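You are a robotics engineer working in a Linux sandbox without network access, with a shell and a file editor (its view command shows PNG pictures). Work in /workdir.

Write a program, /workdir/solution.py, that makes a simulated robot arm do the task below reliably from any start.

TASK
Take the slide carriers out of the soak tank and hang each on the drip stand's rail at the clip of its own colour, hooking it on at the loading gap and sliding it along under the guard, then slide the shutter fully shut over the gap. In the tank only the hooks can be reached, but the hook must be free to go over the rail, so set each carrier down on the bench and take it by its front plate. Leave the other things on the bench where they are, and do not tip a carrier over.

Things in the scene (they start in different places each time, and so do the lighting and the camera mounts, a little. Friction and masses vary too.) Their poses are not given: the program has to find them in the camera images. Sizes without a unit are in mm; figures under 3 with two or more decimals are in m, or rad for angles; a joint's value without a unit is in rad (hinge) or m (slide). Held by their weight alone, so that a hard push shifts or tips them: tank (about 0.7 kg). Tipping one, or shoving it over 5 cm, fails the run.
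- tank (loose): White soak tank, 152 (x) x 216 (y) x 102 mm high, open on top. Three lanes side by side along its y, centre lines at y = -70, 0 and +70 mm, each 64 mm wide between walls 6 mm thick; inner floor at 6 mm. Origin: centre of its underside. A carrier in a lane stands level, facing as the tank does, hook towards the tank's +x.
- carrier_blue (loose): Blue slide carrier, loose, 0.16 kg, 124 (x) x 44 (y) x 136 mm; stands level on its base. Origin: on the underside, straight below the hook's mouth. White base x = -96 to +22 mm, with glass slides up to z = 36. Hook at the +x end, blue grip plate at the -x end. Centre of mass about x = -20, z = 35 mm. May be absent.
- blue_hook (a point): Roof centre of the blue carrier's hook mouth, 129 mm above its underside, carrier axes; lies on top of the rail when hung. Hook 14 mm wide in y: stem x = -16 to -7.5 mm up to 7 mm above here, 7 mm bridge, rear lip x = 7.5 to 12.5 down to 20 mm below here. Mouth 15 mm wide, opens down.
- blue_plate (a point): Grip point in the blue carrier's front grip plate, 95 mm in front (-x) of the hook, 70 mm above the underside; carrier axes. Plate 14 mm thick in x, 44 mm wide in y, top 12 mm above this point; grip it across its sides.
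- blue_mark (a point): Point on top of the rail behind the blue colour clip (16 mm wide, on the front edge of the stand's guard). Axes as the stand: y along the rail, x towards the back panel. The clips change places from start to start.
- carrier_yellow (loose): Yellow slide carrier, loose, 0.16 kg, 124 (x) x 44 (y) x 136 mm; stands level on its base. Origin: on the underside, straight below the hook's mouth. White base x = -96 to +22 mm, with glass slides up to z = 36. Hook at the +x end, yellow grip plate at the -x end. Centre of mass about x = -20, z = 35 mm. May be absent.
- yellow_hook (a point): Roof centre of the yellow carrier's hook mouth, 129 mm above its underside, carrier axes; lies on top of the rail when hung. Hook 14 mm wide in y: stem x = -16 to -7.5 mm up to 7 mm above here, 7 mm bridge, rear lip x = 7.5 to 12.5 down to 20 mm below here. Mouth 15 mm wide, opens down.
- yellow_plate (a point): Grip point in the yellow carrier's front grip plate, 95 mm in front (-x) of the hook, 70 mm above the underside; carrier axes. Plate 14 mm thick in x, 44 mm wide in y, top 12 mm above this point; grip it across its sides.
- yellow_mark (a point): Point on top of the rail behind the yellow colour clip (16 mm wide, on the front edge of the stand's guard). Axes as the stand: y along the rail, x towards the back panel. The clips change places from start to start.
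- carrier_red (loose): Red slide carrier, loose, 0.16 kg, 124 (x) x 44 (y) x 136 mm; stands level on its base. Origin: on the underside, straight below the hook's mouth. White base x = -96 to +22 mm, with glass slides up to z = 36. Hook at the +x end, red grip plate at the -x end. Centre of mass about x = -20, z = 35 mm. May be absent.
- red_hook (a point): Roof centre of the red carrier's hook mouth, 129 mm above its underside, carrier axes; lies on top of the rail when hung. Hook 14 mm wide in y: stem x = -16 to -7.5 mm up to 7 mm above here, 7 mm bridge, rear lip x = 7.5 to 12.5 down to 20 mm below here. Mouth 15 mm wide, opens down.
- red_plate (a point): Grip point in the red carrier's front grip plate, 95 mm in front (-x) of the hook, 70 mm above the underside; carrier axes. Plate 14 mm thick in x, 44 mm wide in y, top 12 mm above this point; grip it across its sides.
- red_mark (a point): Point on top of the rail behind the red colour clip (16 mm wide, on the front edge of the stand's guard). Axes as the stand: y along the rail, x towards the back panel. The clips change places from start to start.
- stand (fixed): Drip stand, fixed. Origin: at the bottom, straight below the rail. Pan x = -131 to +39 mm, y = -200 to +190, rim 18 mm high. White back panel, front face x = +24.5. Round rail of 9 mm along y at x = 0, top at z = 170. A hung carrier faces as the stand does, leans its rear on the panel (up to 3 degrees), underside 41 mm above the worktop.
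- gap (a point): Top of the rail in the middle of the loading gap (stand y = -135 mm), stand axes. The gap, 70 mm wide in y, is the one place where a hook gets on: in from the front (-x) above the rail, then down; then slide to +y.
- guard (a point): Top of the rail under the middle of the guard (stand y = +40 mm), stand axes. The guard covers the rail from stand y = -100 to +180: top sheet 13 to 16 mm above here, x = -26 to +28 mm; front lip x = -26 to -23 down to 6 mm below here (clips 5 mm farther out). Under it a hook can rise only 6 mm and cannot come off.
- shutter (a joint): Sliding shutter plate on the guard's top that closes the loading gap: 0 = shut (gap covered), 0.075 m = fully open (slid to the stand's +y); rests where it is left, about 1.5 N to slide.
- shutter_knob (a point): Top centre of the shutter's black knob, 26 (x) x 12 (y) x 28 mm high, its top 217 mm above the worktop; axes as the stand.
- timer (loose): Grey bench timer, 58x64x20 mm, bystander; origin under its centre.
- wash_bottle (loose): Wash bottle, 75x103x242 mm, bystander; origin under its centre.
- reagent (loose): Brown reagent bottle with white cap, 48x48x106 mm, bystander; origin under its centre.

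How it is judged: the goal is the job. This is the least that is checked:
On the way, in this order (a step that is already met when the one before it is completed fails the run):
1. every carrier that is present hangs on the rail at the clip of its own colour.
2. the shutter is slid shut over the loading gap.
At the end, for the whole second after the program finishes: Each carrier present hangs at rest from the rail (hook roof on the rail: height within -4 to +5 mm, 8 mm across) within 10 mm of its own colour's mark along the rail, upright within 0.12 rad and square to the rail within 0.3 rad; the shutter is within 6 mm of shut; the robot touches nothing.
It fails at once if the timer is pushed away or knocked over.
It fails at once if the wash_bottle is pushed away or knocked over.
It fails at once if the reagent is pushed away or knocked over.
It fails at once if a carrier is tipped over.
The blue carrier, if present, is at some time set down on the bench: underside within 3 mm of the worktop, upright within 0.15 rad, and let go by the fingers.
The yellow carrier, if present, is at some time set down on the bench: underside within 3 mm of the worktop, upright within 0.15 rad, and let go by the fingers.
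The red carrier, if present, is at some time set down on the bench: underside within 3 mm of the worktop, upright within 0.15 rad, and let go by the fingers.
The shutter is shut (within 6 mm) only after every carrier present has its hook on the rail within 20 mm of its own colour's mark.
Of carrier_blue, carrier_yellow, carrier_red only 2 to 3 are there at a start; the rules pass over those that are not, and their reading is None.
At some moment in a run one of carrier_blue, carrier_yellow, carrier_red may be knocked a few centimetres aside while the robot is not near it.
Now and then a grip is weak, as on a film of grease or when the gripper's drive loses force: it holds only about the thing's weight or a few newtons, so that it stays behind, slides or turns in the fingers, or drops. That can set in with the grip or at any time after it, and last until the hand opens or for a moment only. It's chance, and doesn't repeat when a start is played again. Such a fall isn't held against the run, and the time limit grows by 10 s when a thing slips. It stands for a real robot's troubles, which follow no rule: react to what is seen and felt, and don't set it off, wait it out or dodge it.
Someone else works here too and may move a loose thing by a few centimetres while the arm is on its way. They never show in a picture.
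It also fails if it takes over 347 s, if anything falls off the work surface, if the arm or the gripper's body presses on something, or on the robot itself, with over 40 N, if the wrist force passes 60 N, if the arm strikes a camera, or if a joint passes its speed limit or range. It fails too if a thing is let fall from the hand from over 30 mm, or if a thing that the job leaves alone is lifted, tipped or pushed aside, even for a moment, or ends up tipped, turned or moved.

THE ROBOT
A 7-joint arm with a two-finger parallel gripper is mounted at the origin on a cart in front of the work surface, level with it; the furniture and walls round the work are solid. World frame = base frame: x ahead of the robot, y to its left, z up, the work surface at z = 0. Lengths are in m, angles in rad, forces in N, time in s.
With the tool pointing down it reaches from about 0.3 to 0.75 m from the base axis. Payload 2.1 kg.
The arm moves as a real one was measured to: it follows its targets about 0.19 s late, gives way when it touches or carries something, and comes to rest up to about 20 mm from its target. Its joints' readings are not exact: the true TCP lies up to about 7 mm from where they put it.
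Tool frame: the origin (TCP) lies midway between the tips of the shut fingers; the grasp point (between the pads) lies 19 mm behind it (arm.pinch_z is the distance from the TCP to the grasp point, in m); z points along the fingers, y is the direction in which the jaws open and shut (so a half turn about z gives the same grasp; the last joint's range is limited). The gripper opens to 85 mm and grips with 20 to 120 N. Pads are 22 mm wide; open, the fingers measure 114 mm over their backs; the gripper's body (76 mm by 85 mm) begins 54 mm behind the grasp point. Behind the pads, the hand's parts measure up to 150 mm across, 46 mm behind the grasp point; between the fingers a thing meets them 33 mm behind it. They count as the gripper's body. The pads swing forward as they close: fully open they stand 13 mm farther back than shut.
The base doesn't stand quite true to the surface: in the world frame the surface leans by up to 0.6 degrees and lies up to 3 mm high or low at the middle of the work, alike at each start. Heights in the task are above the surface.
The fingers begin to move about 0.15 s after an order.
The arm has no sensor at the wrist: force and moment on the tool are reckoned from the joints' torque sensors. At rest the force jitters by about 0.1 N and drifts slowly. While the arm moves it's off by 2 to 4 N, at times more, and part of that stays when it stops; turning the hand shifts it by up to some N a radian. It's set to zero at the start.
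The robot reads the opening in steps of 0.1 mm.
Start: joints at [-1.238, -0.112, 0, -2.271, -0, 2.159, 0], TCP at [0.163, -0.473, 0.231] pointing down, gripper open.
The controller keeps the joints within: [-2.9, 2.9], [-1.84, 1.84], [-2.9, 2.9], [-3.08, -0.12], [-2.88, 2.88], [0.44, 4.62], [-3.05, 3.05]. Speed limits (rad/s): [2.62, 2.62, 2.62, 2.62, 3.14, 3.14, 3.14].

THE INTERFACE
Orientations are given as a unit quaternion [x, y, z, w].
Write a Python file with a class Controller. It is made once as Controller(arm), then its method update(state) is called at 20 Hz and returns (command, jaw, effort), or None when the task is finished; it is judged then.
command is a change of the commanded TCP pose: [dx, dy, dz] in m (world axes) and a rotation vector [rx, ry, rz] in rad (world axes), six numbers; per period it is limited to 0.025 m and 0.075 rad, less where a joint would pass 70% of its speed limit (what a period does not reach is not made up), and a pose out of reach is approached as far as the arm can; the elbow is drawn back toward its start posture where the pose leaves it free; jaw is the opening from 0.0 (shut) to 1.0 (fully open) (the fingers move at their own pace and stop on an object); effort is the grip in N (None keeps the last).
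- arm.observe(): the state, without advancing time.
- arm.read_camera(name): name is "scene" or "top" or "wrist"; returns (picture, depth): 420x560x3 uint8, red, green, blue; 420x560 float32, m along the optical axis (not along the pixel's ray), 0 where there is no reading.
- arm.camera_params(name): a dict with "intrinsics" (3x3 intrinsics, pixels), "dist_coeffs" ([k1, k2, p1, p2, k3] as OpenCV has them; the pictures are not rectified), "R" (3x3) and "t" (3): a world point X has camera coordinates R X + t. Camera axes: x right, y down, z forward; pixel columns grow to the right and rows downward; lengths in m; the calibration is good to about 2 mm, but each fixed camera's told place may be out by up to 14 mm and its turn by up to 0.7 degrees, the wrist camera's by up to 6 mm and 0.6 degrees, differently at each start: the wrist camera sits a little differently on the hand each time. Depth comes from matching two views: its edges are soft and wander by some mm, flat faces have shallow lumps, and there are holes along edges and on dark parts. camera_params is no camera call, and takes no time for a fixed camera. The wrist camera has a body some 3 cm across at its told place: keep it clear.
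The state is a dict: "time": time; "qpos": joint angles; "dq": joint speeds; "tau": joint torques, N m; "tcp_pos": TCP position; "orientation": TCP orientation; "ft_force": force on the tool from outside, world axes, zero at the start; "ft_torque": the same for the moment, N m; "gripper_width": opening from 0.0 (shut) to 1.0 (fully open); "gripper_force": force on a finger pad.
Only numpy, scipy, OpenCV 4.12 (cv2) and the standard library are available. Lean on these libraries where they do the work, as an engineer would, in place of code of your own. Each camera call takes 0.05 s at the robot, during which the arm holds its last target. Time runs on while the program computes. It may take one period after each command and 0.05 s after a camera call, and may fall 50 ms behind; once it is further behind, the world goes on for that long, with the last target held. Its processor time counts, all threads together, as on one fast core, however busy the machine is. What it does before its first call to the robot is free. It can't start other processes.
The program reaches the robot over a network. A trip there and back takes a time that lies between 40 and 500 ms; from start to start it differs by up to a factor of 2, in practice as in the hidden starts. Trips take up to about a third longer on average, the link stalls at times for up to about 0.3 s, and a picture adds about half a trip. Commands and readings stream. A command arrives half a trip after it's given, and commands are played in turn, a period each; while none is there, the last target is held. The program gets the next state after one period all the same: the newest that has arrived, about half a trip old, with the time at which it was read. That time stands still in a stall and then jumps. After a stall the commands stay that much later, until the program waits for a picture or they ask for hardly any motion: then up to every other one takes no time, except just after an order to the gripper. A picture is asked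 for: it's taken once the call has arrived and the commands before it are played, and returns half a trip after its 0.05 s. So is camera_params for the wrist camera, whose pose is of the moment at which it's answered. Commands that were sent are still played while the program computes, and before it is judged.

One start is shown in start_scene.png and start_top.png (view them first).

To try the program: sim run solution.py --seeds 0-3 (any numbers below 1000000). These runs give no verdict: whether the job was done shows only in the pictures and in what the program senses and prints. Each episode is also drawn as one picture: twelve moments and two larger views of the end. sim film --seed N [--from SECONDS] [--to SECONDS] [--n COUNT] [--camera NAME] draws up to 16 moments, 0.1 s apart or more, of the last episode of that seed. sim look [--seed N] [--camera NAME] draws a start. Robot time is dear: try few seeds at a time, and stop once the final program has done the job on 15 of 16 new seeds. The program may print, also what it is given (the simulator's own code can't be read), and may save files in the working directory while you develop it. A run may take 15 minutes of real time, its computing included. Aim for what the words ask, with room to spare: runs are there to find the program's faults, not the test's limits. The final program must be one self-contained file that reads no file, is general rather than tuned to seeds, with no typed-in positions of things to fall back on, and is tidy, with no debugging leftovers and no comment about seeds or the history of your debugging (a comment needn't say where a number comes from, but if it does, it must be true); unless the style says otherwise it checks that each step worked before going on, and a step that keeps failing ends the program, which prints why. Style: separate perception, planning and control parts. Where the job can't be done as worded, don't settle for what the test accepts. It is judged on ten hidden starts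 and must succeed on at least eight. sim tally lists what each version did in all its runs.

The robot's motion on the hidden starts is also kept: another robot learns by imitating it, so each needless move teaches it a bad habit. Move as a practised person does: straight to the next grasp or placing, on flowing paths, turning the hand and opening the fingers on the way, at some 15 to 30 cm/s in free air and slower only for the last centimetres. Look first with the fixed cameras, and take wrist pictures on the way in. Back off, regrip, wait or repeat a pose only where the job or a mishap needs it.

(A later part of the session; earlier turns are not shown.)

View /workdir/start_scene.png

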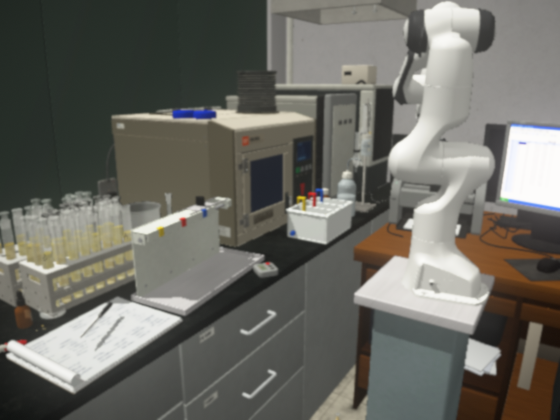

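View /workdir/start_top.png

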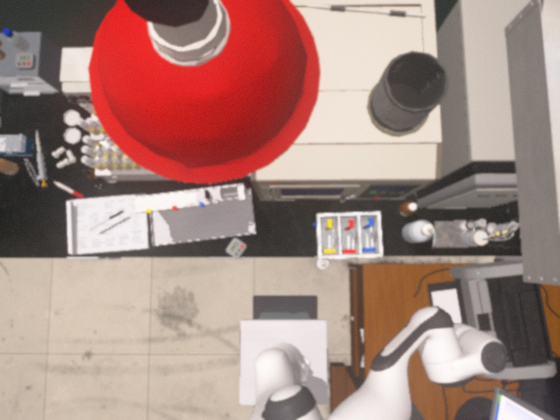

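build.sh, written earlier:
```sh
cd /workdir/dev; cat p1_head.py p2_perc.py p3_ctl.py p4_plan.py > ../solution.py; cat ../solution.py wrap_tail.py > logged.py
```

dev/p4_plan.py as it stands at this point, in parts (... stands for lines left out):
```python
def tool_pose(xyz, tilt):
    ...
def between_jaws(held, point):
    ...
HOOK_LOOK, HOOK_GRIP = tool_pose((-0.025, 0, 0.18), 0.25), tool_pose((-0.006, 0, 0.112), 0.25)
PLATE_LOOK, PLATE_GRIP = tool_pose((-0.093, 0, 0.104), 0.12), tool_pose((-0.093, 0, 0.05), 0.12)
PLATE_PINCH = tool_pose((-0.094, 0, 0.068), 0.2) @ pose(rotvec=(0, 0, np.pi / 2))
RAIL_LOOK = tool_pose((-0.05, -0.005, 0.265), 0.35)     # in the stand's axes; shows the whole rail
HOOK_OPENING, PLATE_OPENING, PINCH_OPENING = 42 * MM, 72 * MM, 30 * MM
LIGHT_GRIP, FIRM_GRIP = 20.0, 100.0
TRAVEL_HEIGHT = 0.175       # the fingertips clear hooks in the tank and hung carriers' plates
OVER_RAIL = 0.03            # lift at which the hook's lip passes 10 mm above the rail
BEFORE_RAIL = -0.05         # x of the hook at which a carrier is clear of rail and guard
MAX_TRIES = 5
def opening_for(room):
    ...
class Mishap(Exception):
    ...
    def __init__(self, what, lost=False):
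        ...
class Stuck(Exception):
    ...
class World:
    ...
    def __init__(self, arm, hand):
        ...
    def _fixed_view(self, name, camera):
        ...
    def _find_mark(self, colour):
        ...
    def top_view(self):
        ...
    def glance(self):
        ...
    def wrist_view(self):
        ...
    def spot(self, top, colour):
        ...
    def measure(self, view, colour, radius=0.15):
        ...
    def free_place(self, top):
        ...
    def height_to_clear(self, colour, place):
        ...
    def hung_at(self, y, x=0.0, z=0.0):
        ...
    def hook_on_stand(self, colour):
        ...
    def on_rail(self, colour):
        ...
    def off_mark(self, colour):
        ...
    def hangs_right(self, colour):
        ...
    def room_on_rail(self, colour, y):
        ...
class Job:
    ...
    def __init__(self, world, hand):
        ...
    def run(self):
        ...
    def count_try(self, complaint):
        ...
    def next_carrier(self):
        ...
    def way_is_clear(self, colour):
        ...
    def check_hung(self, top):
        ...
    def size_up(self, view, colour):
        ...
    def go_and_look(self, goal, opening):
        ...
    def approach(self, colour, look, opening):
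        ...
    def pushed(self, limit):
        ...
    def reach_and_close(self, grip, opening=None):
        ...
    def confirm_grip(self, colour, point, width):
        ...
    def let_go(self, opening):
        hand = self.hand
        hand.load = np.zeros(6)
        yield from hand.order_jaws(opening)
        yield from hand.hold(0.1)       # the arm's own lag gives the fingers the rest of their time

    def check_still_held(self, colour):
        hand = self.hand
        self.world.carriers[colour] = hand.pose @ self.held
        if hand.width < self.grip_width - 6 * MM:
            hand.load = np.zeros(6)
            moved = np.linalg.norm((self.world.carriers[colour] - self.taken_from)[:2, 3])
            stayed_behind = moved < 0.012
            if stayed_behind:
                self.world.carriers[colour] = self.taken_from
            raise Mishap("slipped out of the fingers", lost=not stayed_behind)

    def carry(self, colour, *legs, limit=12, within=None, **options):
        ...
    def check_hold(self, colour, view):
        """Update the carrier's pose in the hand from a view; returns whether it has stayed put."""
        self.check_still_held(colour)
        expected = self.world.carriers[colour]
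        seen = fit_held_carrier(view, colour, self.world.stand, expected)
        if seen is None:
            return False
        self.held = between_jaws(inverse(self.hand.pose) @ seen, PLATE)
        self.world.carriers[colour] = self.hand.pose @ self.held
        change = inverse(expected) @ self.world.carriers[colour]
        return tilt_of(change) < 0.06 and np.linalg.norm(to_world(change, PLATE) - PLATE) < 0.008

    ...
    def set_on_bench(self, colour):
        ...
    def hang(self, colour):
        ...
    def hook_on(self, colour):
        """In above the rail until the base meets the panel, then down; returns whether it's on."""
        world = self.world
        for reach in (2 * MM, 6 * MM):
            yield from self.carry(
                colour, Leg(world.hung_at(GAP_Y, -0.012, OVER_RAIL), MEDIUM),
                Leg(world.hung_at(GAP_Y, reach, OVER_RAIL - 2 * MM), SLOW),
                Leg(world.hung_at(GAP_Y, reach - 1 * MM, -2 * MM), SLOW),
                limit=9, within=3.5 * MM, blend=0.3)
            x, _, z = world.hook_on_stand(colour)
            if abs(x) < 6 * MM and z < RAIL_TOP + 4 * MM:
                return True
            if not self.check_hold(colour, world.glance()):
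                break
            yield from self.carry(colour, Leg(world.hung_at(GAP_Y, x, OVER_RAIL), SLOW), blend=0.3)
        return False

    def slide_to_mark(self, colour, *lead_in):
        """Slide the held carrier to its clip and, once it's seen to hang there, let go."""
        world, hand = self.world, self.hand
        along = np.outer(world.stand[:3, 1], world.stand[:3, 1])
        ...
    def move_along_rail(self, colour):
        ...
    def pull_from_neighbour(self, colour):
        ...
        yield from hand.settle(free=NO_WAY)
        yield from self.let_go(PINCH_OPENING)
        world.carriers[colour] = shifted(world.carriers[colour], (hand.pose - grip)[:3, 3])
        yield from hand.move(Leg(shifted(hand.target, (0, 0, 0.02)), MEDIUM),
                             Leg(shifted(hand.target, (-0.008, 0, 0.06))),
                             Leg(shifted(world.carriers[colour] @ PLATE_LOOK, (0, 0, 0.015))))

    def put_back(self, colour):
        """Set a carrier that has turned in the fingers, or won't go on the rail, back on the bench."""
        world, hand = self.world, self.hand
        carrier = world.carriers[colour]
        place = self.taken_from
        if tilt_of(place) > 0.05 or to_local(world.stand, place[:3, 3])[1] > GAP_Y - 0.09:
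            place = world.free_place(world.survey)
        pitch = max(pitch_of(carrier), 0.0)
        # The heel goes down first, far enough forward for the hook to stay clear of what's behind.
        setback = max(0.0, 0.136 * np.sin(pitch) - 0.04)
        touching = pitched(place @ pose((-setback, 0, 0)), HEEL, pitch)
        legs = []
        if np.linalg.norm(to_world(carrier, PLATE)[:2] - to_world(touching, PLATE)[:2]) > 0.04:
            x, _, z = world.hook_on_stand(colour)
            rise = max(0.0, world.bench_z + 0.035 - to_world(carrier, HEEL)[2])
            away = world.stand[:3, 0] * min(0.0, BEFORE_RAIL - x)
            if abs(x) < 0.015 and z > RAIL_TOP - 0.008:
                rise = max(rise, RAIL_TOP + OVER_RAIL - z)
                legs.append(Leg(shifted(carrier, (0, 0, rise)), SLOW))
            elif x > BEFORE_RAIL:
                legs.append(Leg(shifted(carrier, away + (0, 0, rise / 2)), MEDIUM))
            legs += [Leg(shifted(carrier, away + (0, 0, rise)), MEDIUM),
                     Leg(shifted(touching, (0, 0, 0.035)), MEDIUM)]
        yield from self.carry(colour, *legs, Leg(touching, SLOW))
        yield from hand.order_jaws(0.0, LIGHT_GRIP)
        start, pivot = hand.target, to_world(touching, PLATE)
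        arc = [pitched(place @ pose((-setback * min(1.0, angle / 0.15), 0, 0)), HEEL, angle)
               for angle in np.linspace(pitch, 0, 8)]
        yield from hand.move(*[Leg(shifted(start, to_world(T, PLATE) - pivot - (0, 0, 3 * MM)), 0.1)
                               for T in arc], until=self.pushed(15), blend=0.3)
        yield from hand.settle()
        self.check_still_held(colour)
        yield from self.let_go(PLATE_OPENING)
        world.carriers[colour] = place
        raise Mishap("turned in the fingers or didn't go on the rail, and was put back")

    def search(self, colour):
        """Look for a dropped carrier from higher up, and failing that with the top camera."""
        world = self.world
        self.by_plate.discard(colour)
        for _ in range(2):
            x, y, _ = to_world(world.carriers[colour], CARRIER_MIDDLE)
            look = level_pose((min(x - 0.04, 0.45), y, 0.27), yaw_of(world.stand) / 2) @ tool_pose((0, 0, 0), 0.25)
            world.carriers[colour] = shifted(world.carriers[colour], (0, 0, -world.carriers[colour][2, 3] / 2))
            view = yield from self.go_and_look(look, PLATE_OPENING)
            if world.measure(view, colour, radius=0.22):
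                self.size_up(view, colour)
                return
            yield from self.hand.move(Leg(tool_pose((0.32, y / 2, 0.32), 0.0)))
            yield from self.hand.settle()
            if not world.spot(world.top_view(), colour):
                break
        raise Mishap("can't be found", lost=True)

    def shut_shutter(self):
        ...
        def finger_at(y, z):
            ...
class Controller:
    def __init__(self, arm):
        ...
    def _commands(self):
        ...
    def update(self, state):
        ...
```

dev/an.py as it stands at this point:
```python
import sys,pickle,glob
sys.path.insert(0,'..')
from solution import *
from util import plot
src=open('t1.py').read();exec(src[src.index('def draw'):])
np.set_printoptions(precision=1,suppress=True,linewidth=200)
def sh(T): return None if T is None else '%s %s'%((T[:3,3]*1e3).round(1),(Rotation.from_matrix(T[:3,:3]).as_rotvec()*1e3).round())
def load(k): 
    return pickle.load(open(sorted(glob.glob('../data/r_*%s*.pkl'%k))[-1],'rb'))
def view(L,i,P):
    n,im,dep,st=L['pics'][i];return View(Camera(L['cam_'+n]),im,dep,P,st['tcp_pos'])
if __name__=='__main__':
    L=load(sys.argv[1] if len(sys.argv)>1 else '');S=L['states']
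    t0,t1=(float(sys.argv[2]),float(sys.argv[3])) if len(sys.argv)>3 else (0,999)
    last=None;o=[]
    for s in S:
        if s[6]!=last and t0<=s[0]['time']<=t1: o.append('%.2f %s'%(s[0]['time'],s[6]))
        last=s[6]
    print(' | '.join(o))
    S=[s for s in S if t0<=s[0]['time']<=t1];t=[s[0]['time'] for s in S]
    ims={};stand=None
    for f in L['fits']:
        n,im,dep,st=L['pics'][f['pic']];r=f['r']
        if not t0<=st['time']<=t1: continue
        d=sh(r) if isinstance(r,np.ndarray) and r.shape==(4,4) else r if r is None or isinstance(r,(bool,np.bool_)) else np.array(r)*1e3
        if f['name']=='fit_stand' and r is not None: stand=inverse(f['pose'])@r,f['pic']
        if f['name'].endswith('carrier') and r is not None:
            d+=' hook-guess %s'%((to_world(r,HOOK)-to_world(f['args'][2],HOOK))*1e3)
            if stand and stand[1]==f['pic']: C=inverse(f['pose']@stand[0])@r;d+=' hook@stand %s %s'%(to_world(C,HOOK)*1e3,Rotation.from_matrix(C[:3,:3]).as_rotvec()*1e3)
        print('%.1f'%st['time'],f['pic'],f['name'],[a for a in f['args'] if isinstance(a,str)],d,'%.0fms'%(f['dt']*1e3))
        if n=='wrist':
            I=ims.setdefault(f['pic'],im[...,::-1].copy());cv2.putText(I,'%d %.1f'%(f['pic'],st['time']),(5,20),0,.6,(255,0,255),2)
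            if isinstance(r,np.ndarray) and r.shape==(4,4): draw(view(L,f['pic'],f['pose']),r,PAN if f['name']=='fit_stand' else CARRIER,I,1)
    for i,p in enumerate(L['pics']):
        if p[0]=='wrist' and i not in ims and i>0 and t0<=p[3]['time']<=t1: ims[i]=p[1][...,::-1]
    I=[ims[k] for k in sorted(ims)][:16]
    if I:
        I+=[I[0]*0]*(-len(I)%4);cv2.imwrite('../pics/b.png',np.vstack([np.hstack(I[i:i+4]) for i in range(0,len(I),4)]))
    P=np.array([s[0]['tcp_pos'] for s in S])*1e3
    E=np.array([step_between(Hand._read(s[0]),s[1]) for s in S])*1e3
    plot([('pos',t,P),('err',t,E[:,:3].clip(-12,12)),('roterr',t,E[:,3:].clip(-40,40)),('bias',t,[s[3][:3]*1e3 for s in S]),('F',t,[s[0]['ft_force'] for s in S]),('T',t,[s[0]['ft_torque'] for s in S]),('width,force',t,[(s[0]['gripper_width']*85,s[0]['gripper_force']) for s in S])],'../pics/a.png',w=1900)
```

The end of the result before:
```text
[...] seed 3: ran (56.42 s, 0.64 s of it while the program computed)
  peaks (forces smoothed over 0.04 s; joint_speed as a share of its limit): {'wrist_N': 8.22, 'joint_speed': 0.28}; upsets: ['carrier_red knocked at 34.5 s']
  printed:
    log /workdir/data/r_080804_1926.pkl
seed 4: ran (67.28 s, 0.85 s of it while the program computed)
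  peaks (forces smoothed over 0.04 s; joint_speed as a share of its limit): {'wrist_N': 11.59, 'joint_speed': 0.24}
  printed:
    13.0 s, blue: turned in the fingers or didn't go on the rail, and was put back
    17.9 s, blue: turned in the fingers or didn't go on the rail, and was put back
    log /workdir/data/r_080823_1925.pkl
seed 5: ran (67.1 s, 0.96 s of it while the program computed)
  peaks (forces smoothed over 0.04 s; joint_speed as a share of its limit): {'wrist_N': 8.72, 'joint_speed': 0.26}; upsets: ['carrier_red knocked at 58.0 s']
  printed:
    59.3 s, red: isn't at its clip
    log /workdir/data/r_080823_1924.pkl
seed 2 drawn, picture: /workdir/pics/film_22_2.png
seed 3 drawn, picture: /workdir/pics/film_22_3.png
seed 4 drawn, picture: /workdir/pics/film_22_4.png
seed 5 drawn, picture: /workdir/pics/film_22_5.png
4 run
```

```bash
cd /workdir/dev; python3 an.py 1925 8 28
```

View /workdir/pics/a.png

View /workdir/pics/b.png

```text
8.68 hang/approach/go_and_look/settle | 9.03 hang/reach_and_close/move | 10.11 hang/reach_and_close/order_jaws | 10.16 hang/confirm_grip/wait_for | 10.59 hang/confirm_grip/order_jaws | 10.63 hang/carry/move | 11.09 hang/put_back/carry/move | 12.16 hang/put_back/order_jaws | 12.21 hang/put_back/move | 12.62 hang/put_back/settle | 12.82 hang/put_back/let_go/order_jaws | 12.87 hang/put_back/let_go/hold | 12.97 hang/approach/go_and_look/move | 13.61 hang/approach/go_and_look/settle | 13.96 hang/reach_and_close/move | 15.05 hang/reach_and_close/order_jaws | 15.10 hang/confirm_grip/wait_for | 15.53 hang/confirm_grip/order_jaws | 15.57 hang/carry/move | 16.02 hang/put_back/carry/move | 17.09 hang/put_back/order_jaws | 17.14 hang/put_back/move | 17.54 hang/put_back/settle | 17.74 hang/put_back/let_go/order_jaws | 17.79 hang/put_back/let_go/hold | 17.89 hang/approach/go_and_look/move | 18.54 hang/approach/go_and_look/settle | 18.89 hang/reach_and_close/move | 19.96 hang/reach_and_close/order_jaws | 20.01 hang/confirm_grip/wait_for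 | 20.43 hang/confirm_grip/order_jaws | 20.48 hang/carry/move | 22.19 hang/carry/settle | 22.49 hang/hook_on/carry/move | 24.01 hang/hook_on/carry/settle | 24.27 hang/slide_to_mark/carry/move | 26.62 hang/slide_to_mark/carry/settle | 26.91 hang/slide_to_mark/let_go/order_jaws | 27.23 hang/slide_to_mark/let_go/hold | 27.34 set_on_bench/approach/go_and_look/move
9.3 4 fit_stand [] [563.2 330.7   1.9] [  0.  -0. 301.] 18ms
9.3 4 fit_carrier ['blue'] [528.9  34.9   1.5] [-26.  -7.  49.] hook-guess [-0.7 -4.2  0. ] hook@stand [-119.2 -262.9  128.5] [ -26.8   -3.9 -186.8] 20ms
9.3 4 plate_is_free [] True 7ms
11.3 6 fit_held_carrier ['blue'] [523.2  34.2  21.8] [-40.  82.  46.] hook-guess [ 5.3  1.7 -9.9] 24ms
14.2 7 fit_stand [] [582.2 322.1   2. ] [  0.  -0. 238.] 12ms
14.2 7 fit_carrier ['blue'] [529.6  30.1   1.6] [-29.  -5.  23.] hook-guess [ 1.  -4.4  0.1] hook@stand [-119.8 -267.4  128.6] [ -29.1   -1.2 -212.5] 20ms
14.2 7 plate_is_free [] True 4ms
16.2 9 fit_held_carrier ['blue'] [524.   30.   22.2] [-50.  79.  29.] hook-guess [ 4.9  2.9 -9.3] 24ms
19.1 10 fit_stand [] [582.6 322.    1.9] [  0.  -0. 237.] 12ms
19.1 10 fit_carrier ['blue'] [530.2  27.8   1.8] [-13.  -8.   5.] hook-guess [ 0.2 -4.3  0.2] hook@stand [-120.6 -271.7  128.9] [ -14.    -6.1 -231.1] 23ms
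19.1 10 plate_is_free [] True 4ms
21.1 12 fit_held_carrier ['blue'] [530.5  30.4  29.9] [-6. -3. 24.] hook-guess [ 0.9  2.6 -0.5] 24ms
22.7 13 fit_stand [] [581.9 321.8   2.5] [  0.  -0. 233.] 12ms
22.7 13 fit_held_carrier ['blue'] [564.7 181.9  71.9] [  5.   3. 254.] hook-guess [-0.9  2.5  0.4] hook@stand [ -48.8 -133.   198.4] [ 4.8  2.  18.1] 28ms
27.1 14 fit_stand [] [576.2 322.8   4.2] [  0.  -0. 230.] 16ms
27.1 14 fit_held_carrier ['blue'] [545.  465.8  43.9] [  2.   5. 258.] hook-guess [-1.3  2.2  0.6] hook@stand [  2.8 145.4 168.7] [ 3.   4.2 22. ] 24ms
```

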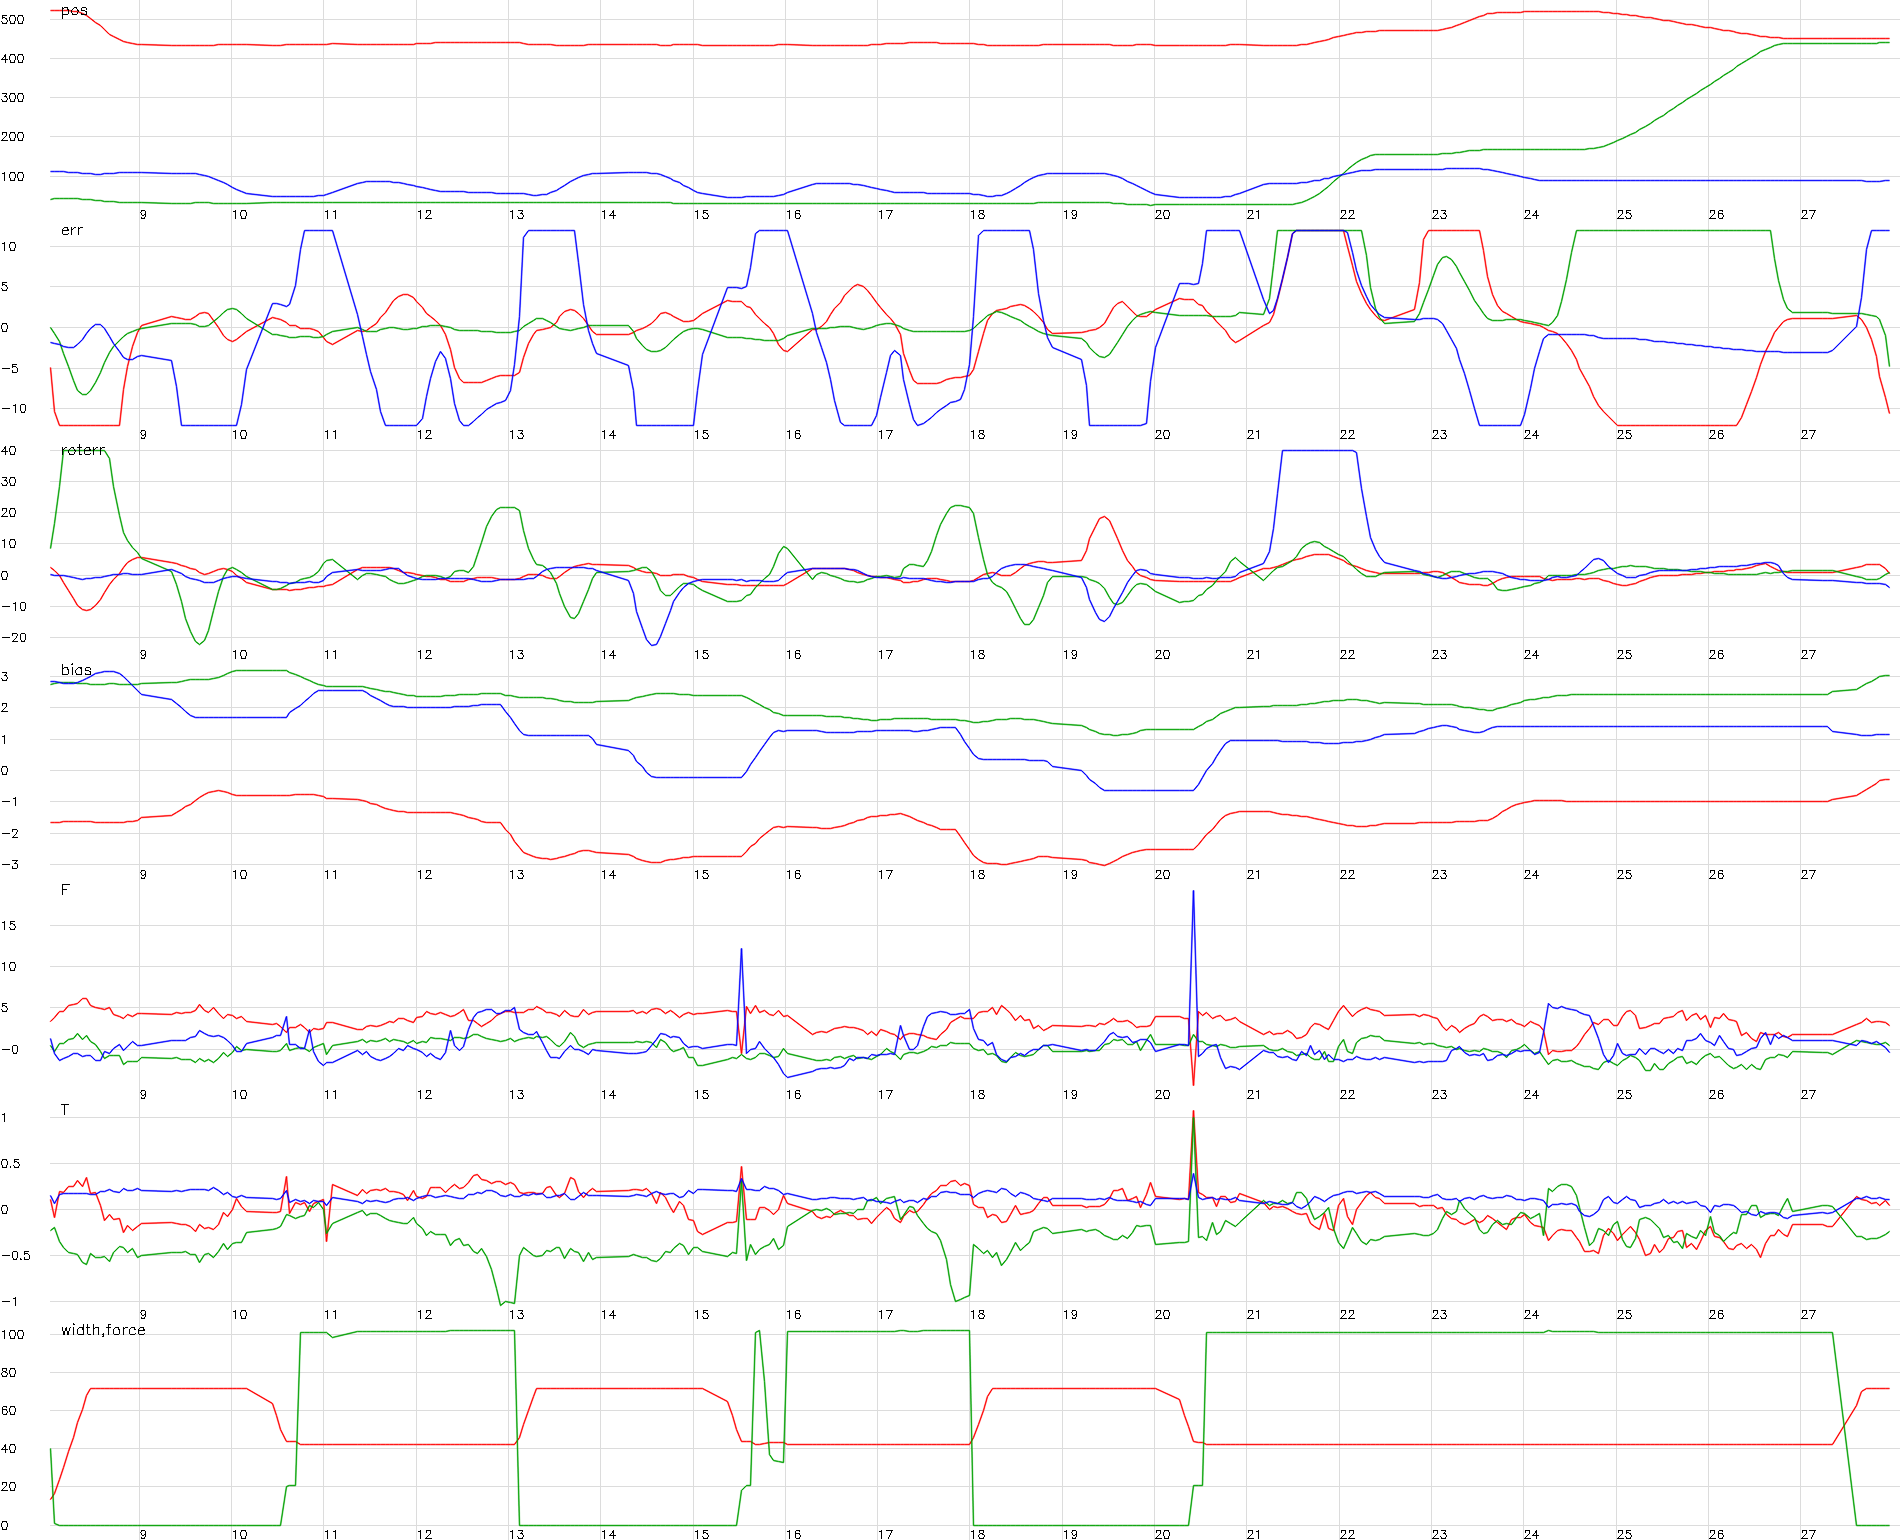

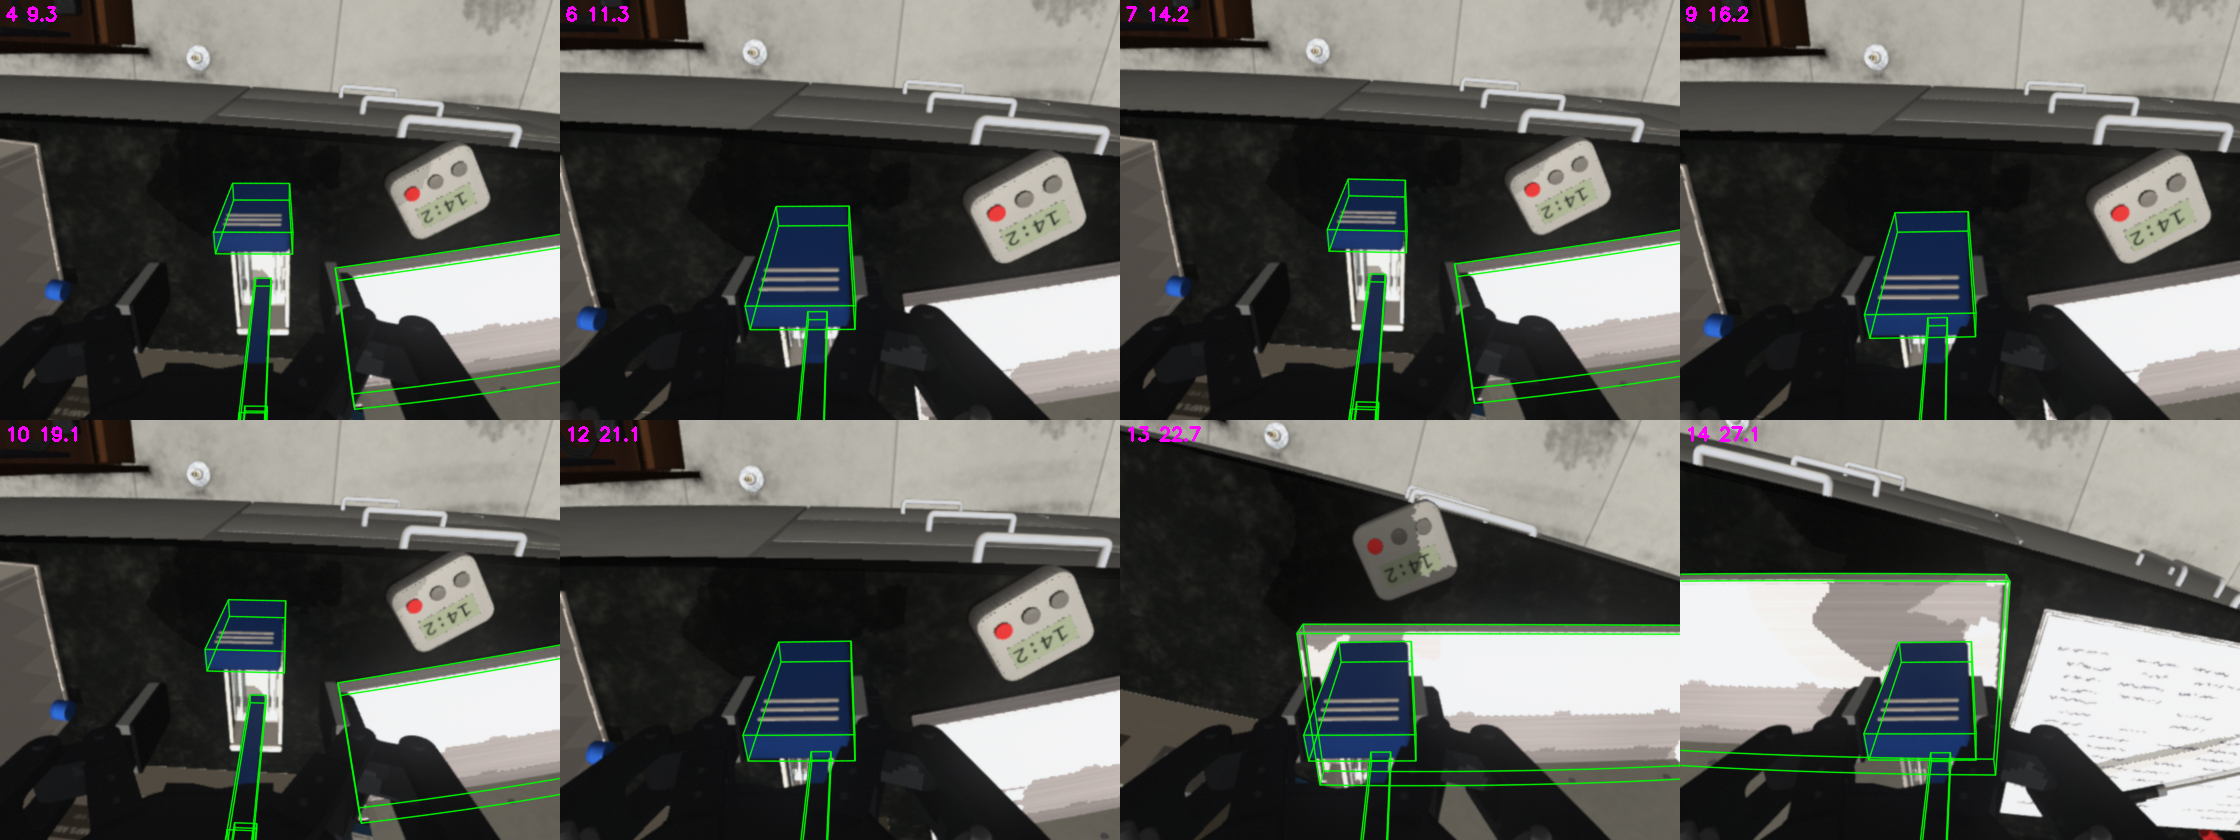

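```bash
cd /workdir/dev; python3 - <<'E'
s=open('p4_plan.py').read()
a=s.index("    def put_back");b=s.index("    def search")
s=s[:a]+'''    def put_back(self, colour):
        """Set a carrier that has swung in the fingers, or won't go on the rail, back on the bench."""
        world, hand = self.world, self.hand
        carrier, place = world.carriers[colour], self.taken_from
        if tilt_of(place) > 0.05 or to_local(world.stand, place[:3, 3])[1] > GAP_Y - 0.09:
            place = world.free_place(world.survey)

        def heel_down(pitch, setback):
            return pitched(place @ pose((-setback, 0, 0)), HEEL, pitch)

        def setback_for(pitch):
            """How far forward the heel must stand for the hook to clear what is behind the bench."""
            return max(0.0, CARRIER_HEIGHT * np.sin(pitch) - 0.04)

        pitch = max(pitch_of(carrier), 0.0)
        if np.linalg.norm(to_world(carrier, PLATE)[:2] - to_world(place, PLATE)[:2]) > 0.04:
            x, _, z = world.hook_on_stand(colour)
            rise = max(0.0, world.bench_z + 0.035 - to_world(carrier, HEEL)[2])
            away = world.stand[:3, 0] * min(0.0, BEFORE_RAIL - x)
            if abs(x) < 0.015 and z > RAIL_TOP - 0.008:
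                rise = max(rise, RAIL_TOP + OVER_RAIL - z)
                first = Leg(shifted(carrier, (0, 0, rise)), SLOW)
            else:
                first = Leg(shifted(carrier, away + (0, 0, rise / 2)), MEDIUM)
            over = to_world(heel_down(pitch, setback_for(pitch)), PLATE) + (0, 0, 0.035)
            righted = pitched(heel_down(pitch, 0), PLATE, -min(pitch, 0.35))    # by tilting the hand
            yield from self.carry(colour, first, Leg(shifted(carrier, away + (0, 0, rise)), MEDIUM),
                                  Leg(shifted(righted, over - to_world(righted, PLATE)), MEDIUM), within=0.01)
            self.check_hold(colour, world.glance())
            pitch = max(pitch_of(world.carriers[colour]), 0.0)

        # Heel first, then back and down round it until the carrier can rock onto its base.
        setback = setback_for(pitch)
        start, pivot = hand.pose, to_world(world.carriers[colour], PLATE)
        arc = [heel_down(angle, setback * min(1.0, angle / 0.15)) for angle in np.linspace(pitch, 0, 8)]
        self.hand.load = np.zeros(6)
        yield from hand.move(*[Leg(shifted(start, to_world(T, PLATE) - pivot - (0, 0, 3 * MM)), 0.08)
                               for T in arc], until=self.pushed(7), free=NO_WAY, blend=0.3)
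        yield from hand.settle(free=NO_WAY)
        self.check_still_held(colour)
        yield from hand.give_way()
        yield from self.let_go(PLATE_OPENING)
        world.carriers[colour] = place
        raise Mishap("swung in the fingers or didn't go on the rail, and was put back")

'''+s[b:]
s=s.replace('''returns whether it has stayed put."""''','''returns whether the hold will do.

        A small turn that has stopped is made up for by tilting the hand.
        """''')
s=s.replace('''        change = inverse(expected) @ self.world.carriers[colour]
        return tilt_of(change) < 0.06 and np.linalg.norm(to_world(change, PLATE) - PLATE) < 0.008
''','''        change = PLATE_GRIP @ self.held
        return (tilt_of(change) < 0.22 and np.linalg.norm(to_world(change, PLATE) - PLATE) < 0.012
                and to_world(self.world.carriers[colour], HEEL)[2] > self.world.bench_z + 7 * MM)
''')
s=s.replace('''                colour, Leg(world.hung_at(GAP_Y, -0.012, OVER_RAIL), MEDIUM),
''','''                colour, Leg(world.hung_at(GAP_Y, min(x, BEFORE_RAIL + 0.005), OVER_RAIL), MEDIUM),
                Leg(world.hung_at(GAP_Y, -0.012, OVER_RAIL), MEDIUM),
''')
s=s.replace('''        for reach in (2 * MM, 6 * MM):
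''','''        for reach in (2 * MM, 6 * MM):
''')
s=s.replace("min(x, BEFORE_RAIL + 0.005)","BEFORE_RAIL + 0.005")
s=s.replace('''            if not self.check_hold(colour, world.glance()):
                break
            yield from self.carry(colour, Leg(world.hung_at(GAP_Y, x, OVER_RAIL), SLOW), blend=0.3)
''','''            if not self.check_hold(colour, world.glance()):
                break
            x, _, z = world.hook_on_stand(colour)
            if abs(x) < 0.015 and z > RAIL_TOP - 0.008:     # on or over the rail: lift it off first
                yield from self.carry(colour, Leg(world.hung_at(GAP_Y, x, OVER_RAIL), SLOW), blend=0.3)
            else:
                yield from self.carry(colour, Leg(shifted(world.carriers[colour],
                                                          world.stand[:3, 0] * (BEFORE_RAIL - x)), MEDIUM))
''')
s=s.replace("        self.hand.load = np.zeros(6)\n        yield from hand.move(*[","        hand.load = np.zeros(6)\n        yield from hand.move(*[")
open('p4_plan.py','w').write(s)
E
sh build.sh; cat > summ.py <<'E'
from an import *
ims=[]
for fn in sorted(glob.glob('../data/r_*'))[-int(sys.argv[1]):]:
    L=pickle.load(open(fn,'rb'));F=L['fits'];last=F[-1]['pic']
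    top={f['args'][1]:f['r'] for f in F if f['name']=='find_mark' and L['pics'][f['pic']][0]!='wrist'}
    o=fn[-11:-4]+' ';E=[f for f in F if f['pic']==last];m={}
    for f in E:
        if f['name']=='find_mark': m[f['args'][1]]=f['r']
        if f['name']=='fit_carrier' and f['r'] is not None:
            c=f['args'][0];C=inverse(f['args'][1])@f['r'];h=to_world(C,HOOK)*1e3;k=(m.get(c) or np.nan)*1e3
            o+='| %s mark %.0f(top%+.1f) dy%+.1f x%+.1f z%.0f t%.2f yaw%+.2f '%(c[0],k,top[c]*1e3-k,h[1]-k,h[0],h[2],tilt_of(C),yaw_of(C))
        if f['name']=='find_knob': o+='| knob %s'%(f['r'] and round(f['r']*1e3,1))
    S=L['states'];t=np.array([s[0]['time'] for s in S]);g=np.array([s[0]['gripper_force'] for s in S]);w=np.array([s[0]['gripper_width'] for s in S])*85
    held=[(round(L['pics'][f['pic']][3]['time']),f['r'] is not None and round(pitch_of(inverse(f['args'][2])@f['r']),2)) for f in F if f['name']=='fit_held_carrier']
    print(o,'turns',[(a,float(b)) for a,b in held if b is False or abs(b)>.025],'nostand',sum(f['name']=='fit_stand' and f['r'] is None for f in F))
    I=L['pics'][last][1][:330,:,::-1].copy();cv2.putText(I,fn[-8:-4],(5,20),0,.6,(255,0,255),2);ims.append(I)
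ims+=[ims[0]*0]*(-len(ims)%4);cv2.imwrite('../pics/b.png',np.vstack([np.hstack(ims[i:i+4]) for i in range(0,len(ims),4)]))
E
cd ..; sim run dev/logged.py --seeds 6-9; cd dev; python3 summ.py 8
```

View /workdir/pics/b.png

```text
seed 6: ran (69.37 s, 0.63 s of it while the program computed)
  peaks (forces smoothed over 0.04 s; joint_speed as a share of its limit): {'wrist_N': 33.93, 'joint_speed': 0.3}; upsets: ['carrier_blue knocked at 20.5 s']
  printed:
    3.7 s, red: isn't where it was
    4.5 s, red: the hand ran into something
    log /workdir/data/r_081050_2050.pkl
seed 7: stopped at 46.45 s: the arm or the gripper's body pressed on something with over 40 N (gripper body on carrier_blue_c2) (46.45 s, 0.29 s of it while the program computed)
  peaks (forces smoothed over 0.04 s; joint_speed as a share of its limit): {'wrist_N': 19.67, 'joint_speed': 0.71}
  printed:
    4.9 s, yellow: slipped out of the fingers
    43.4 s, blue: swung in the fingers or didn't go on the rail, and was put back
seed 8: ran (45.89 s, 0.62 s of it while the program computed)
  peaks (forces smoothed over 0.04 s; joint_speed as a share of its limit): {'wrist_N': 9.44, 'joint_speed': 0.26}; upsets: ['carrier_red knocked at 16.1 s']
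  printed:
    24.1 s, red: slipped out of the fingers
    log /workdir/data/r_081045_2052.pkl
seed 9: ran (60.93 s, 0.78 s of it while the program computed)
  peaks (forces smoothed over 0.04 s; joint_speed as a share of its limit): {'wrist_N': 9.62, 'joint_speed': 0.23}; upsets: ['carrier_red knocked at 40.5 s']
  printed:
    log /workdir/data/r_081055_2053.pkl
seed 6 drawn, picture: /workdir/pics/film_26_6.png
seed 7 drawn, picture: /workdir/pics/film_26_7.png
seed 8 drawn, picture: /workdir/pics/film_26_8.png
seed 9 drawn, picture: /workdir/pics/film_26_9.png
4 run
31_1798 | y mark nan(top+nan) dy+nan x-1.3 z166 t0.04 yaw-0.02  turns [] nostand 0
54_1920 | b mark 42(top+1.4) dy-3.3 x-1.2 z172 t0.03 yaw-0.00 | y mark -51(top-0.7) dy-1.3 x+1.6 z170 t0.01 yaw+0.02 | knob -134.5 turns [] nostand 0
04_1926 | b mark 142(top+3.4) dy-2.0 x-2.2 z171 t0.04 yaw-0.03 | y mark 40(top+2.4) dy-0.9 x-0.4 z169 t0.03 yaw+0.00 | r mark -54(top+0.3) dy+3.4 x-0.7 z169 t0.05 yaw-0.01 | knob -135.0 turns [] nostand 0
23_1924 | b mark -47(top-1.2) dy-1.1 x-0.0 z171 t0.02 yaw+0.04 | y mark 49(top-0.2) dy-4.6 x+1.4 z169 t0.02 yaw+0.01 | r mark 140(top+0.2) dy+5.2 x-6.0 z171 t0.06 yaw-0.01 | knob -133.9 turns [] nostand 0
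23_1925 | b mark 143(top+3.3) dy-3.9 x-0.7 z171 t0.04 yaw-0.03 | y mark 43(top+2.4) dy-2.0 x+1.1 z170 t0.02 yaw+0.01 | r mark -49(top+0.6) dy+2.6 x+1.0 z170 t0.04 yaw-0.01 | knob -133.4 turns [(11, 0.09), (16, 0.08)] nostand 0
45_2052 | y mark 45(top+0.7) dy-0.7 x+1.1 z170 t0.02 yaw+0.02 | r mark -52(top-0.9) dy+0.1 x+1.8 z169 t0.01 yaw+0.02 | knob -135.5 turns [] nostand 0
50_2050 | b mark 46(top+1.6) dy-2.0 x-1.0 z171 t0.03 yaw+0.01 | y mark -54(top+0.9) dy+3.3 x-1.1 z170 t0.04 yaw+0.01 | r mark 140(top+3.7) dy+4.8 x-3.9 z171 t0.06 yaw-0.00 | knob -135.0 turns [(57, 0.08)] nostand 0
55_2053 | b mark 49(top-0.1) dy-4.8 x-1.7 z172 t0.03 yaw+0.03 | y mark 139(top+0.9) dy-3.1 x+1.2 z170 t0.01 yaw-0.02 | r mark -45(top-1.3) dy+0.6 x+2.4 z169 t0.04 yaw-0.01 | knob -134.6 turns [(33, 0.1)] nostand 0
```

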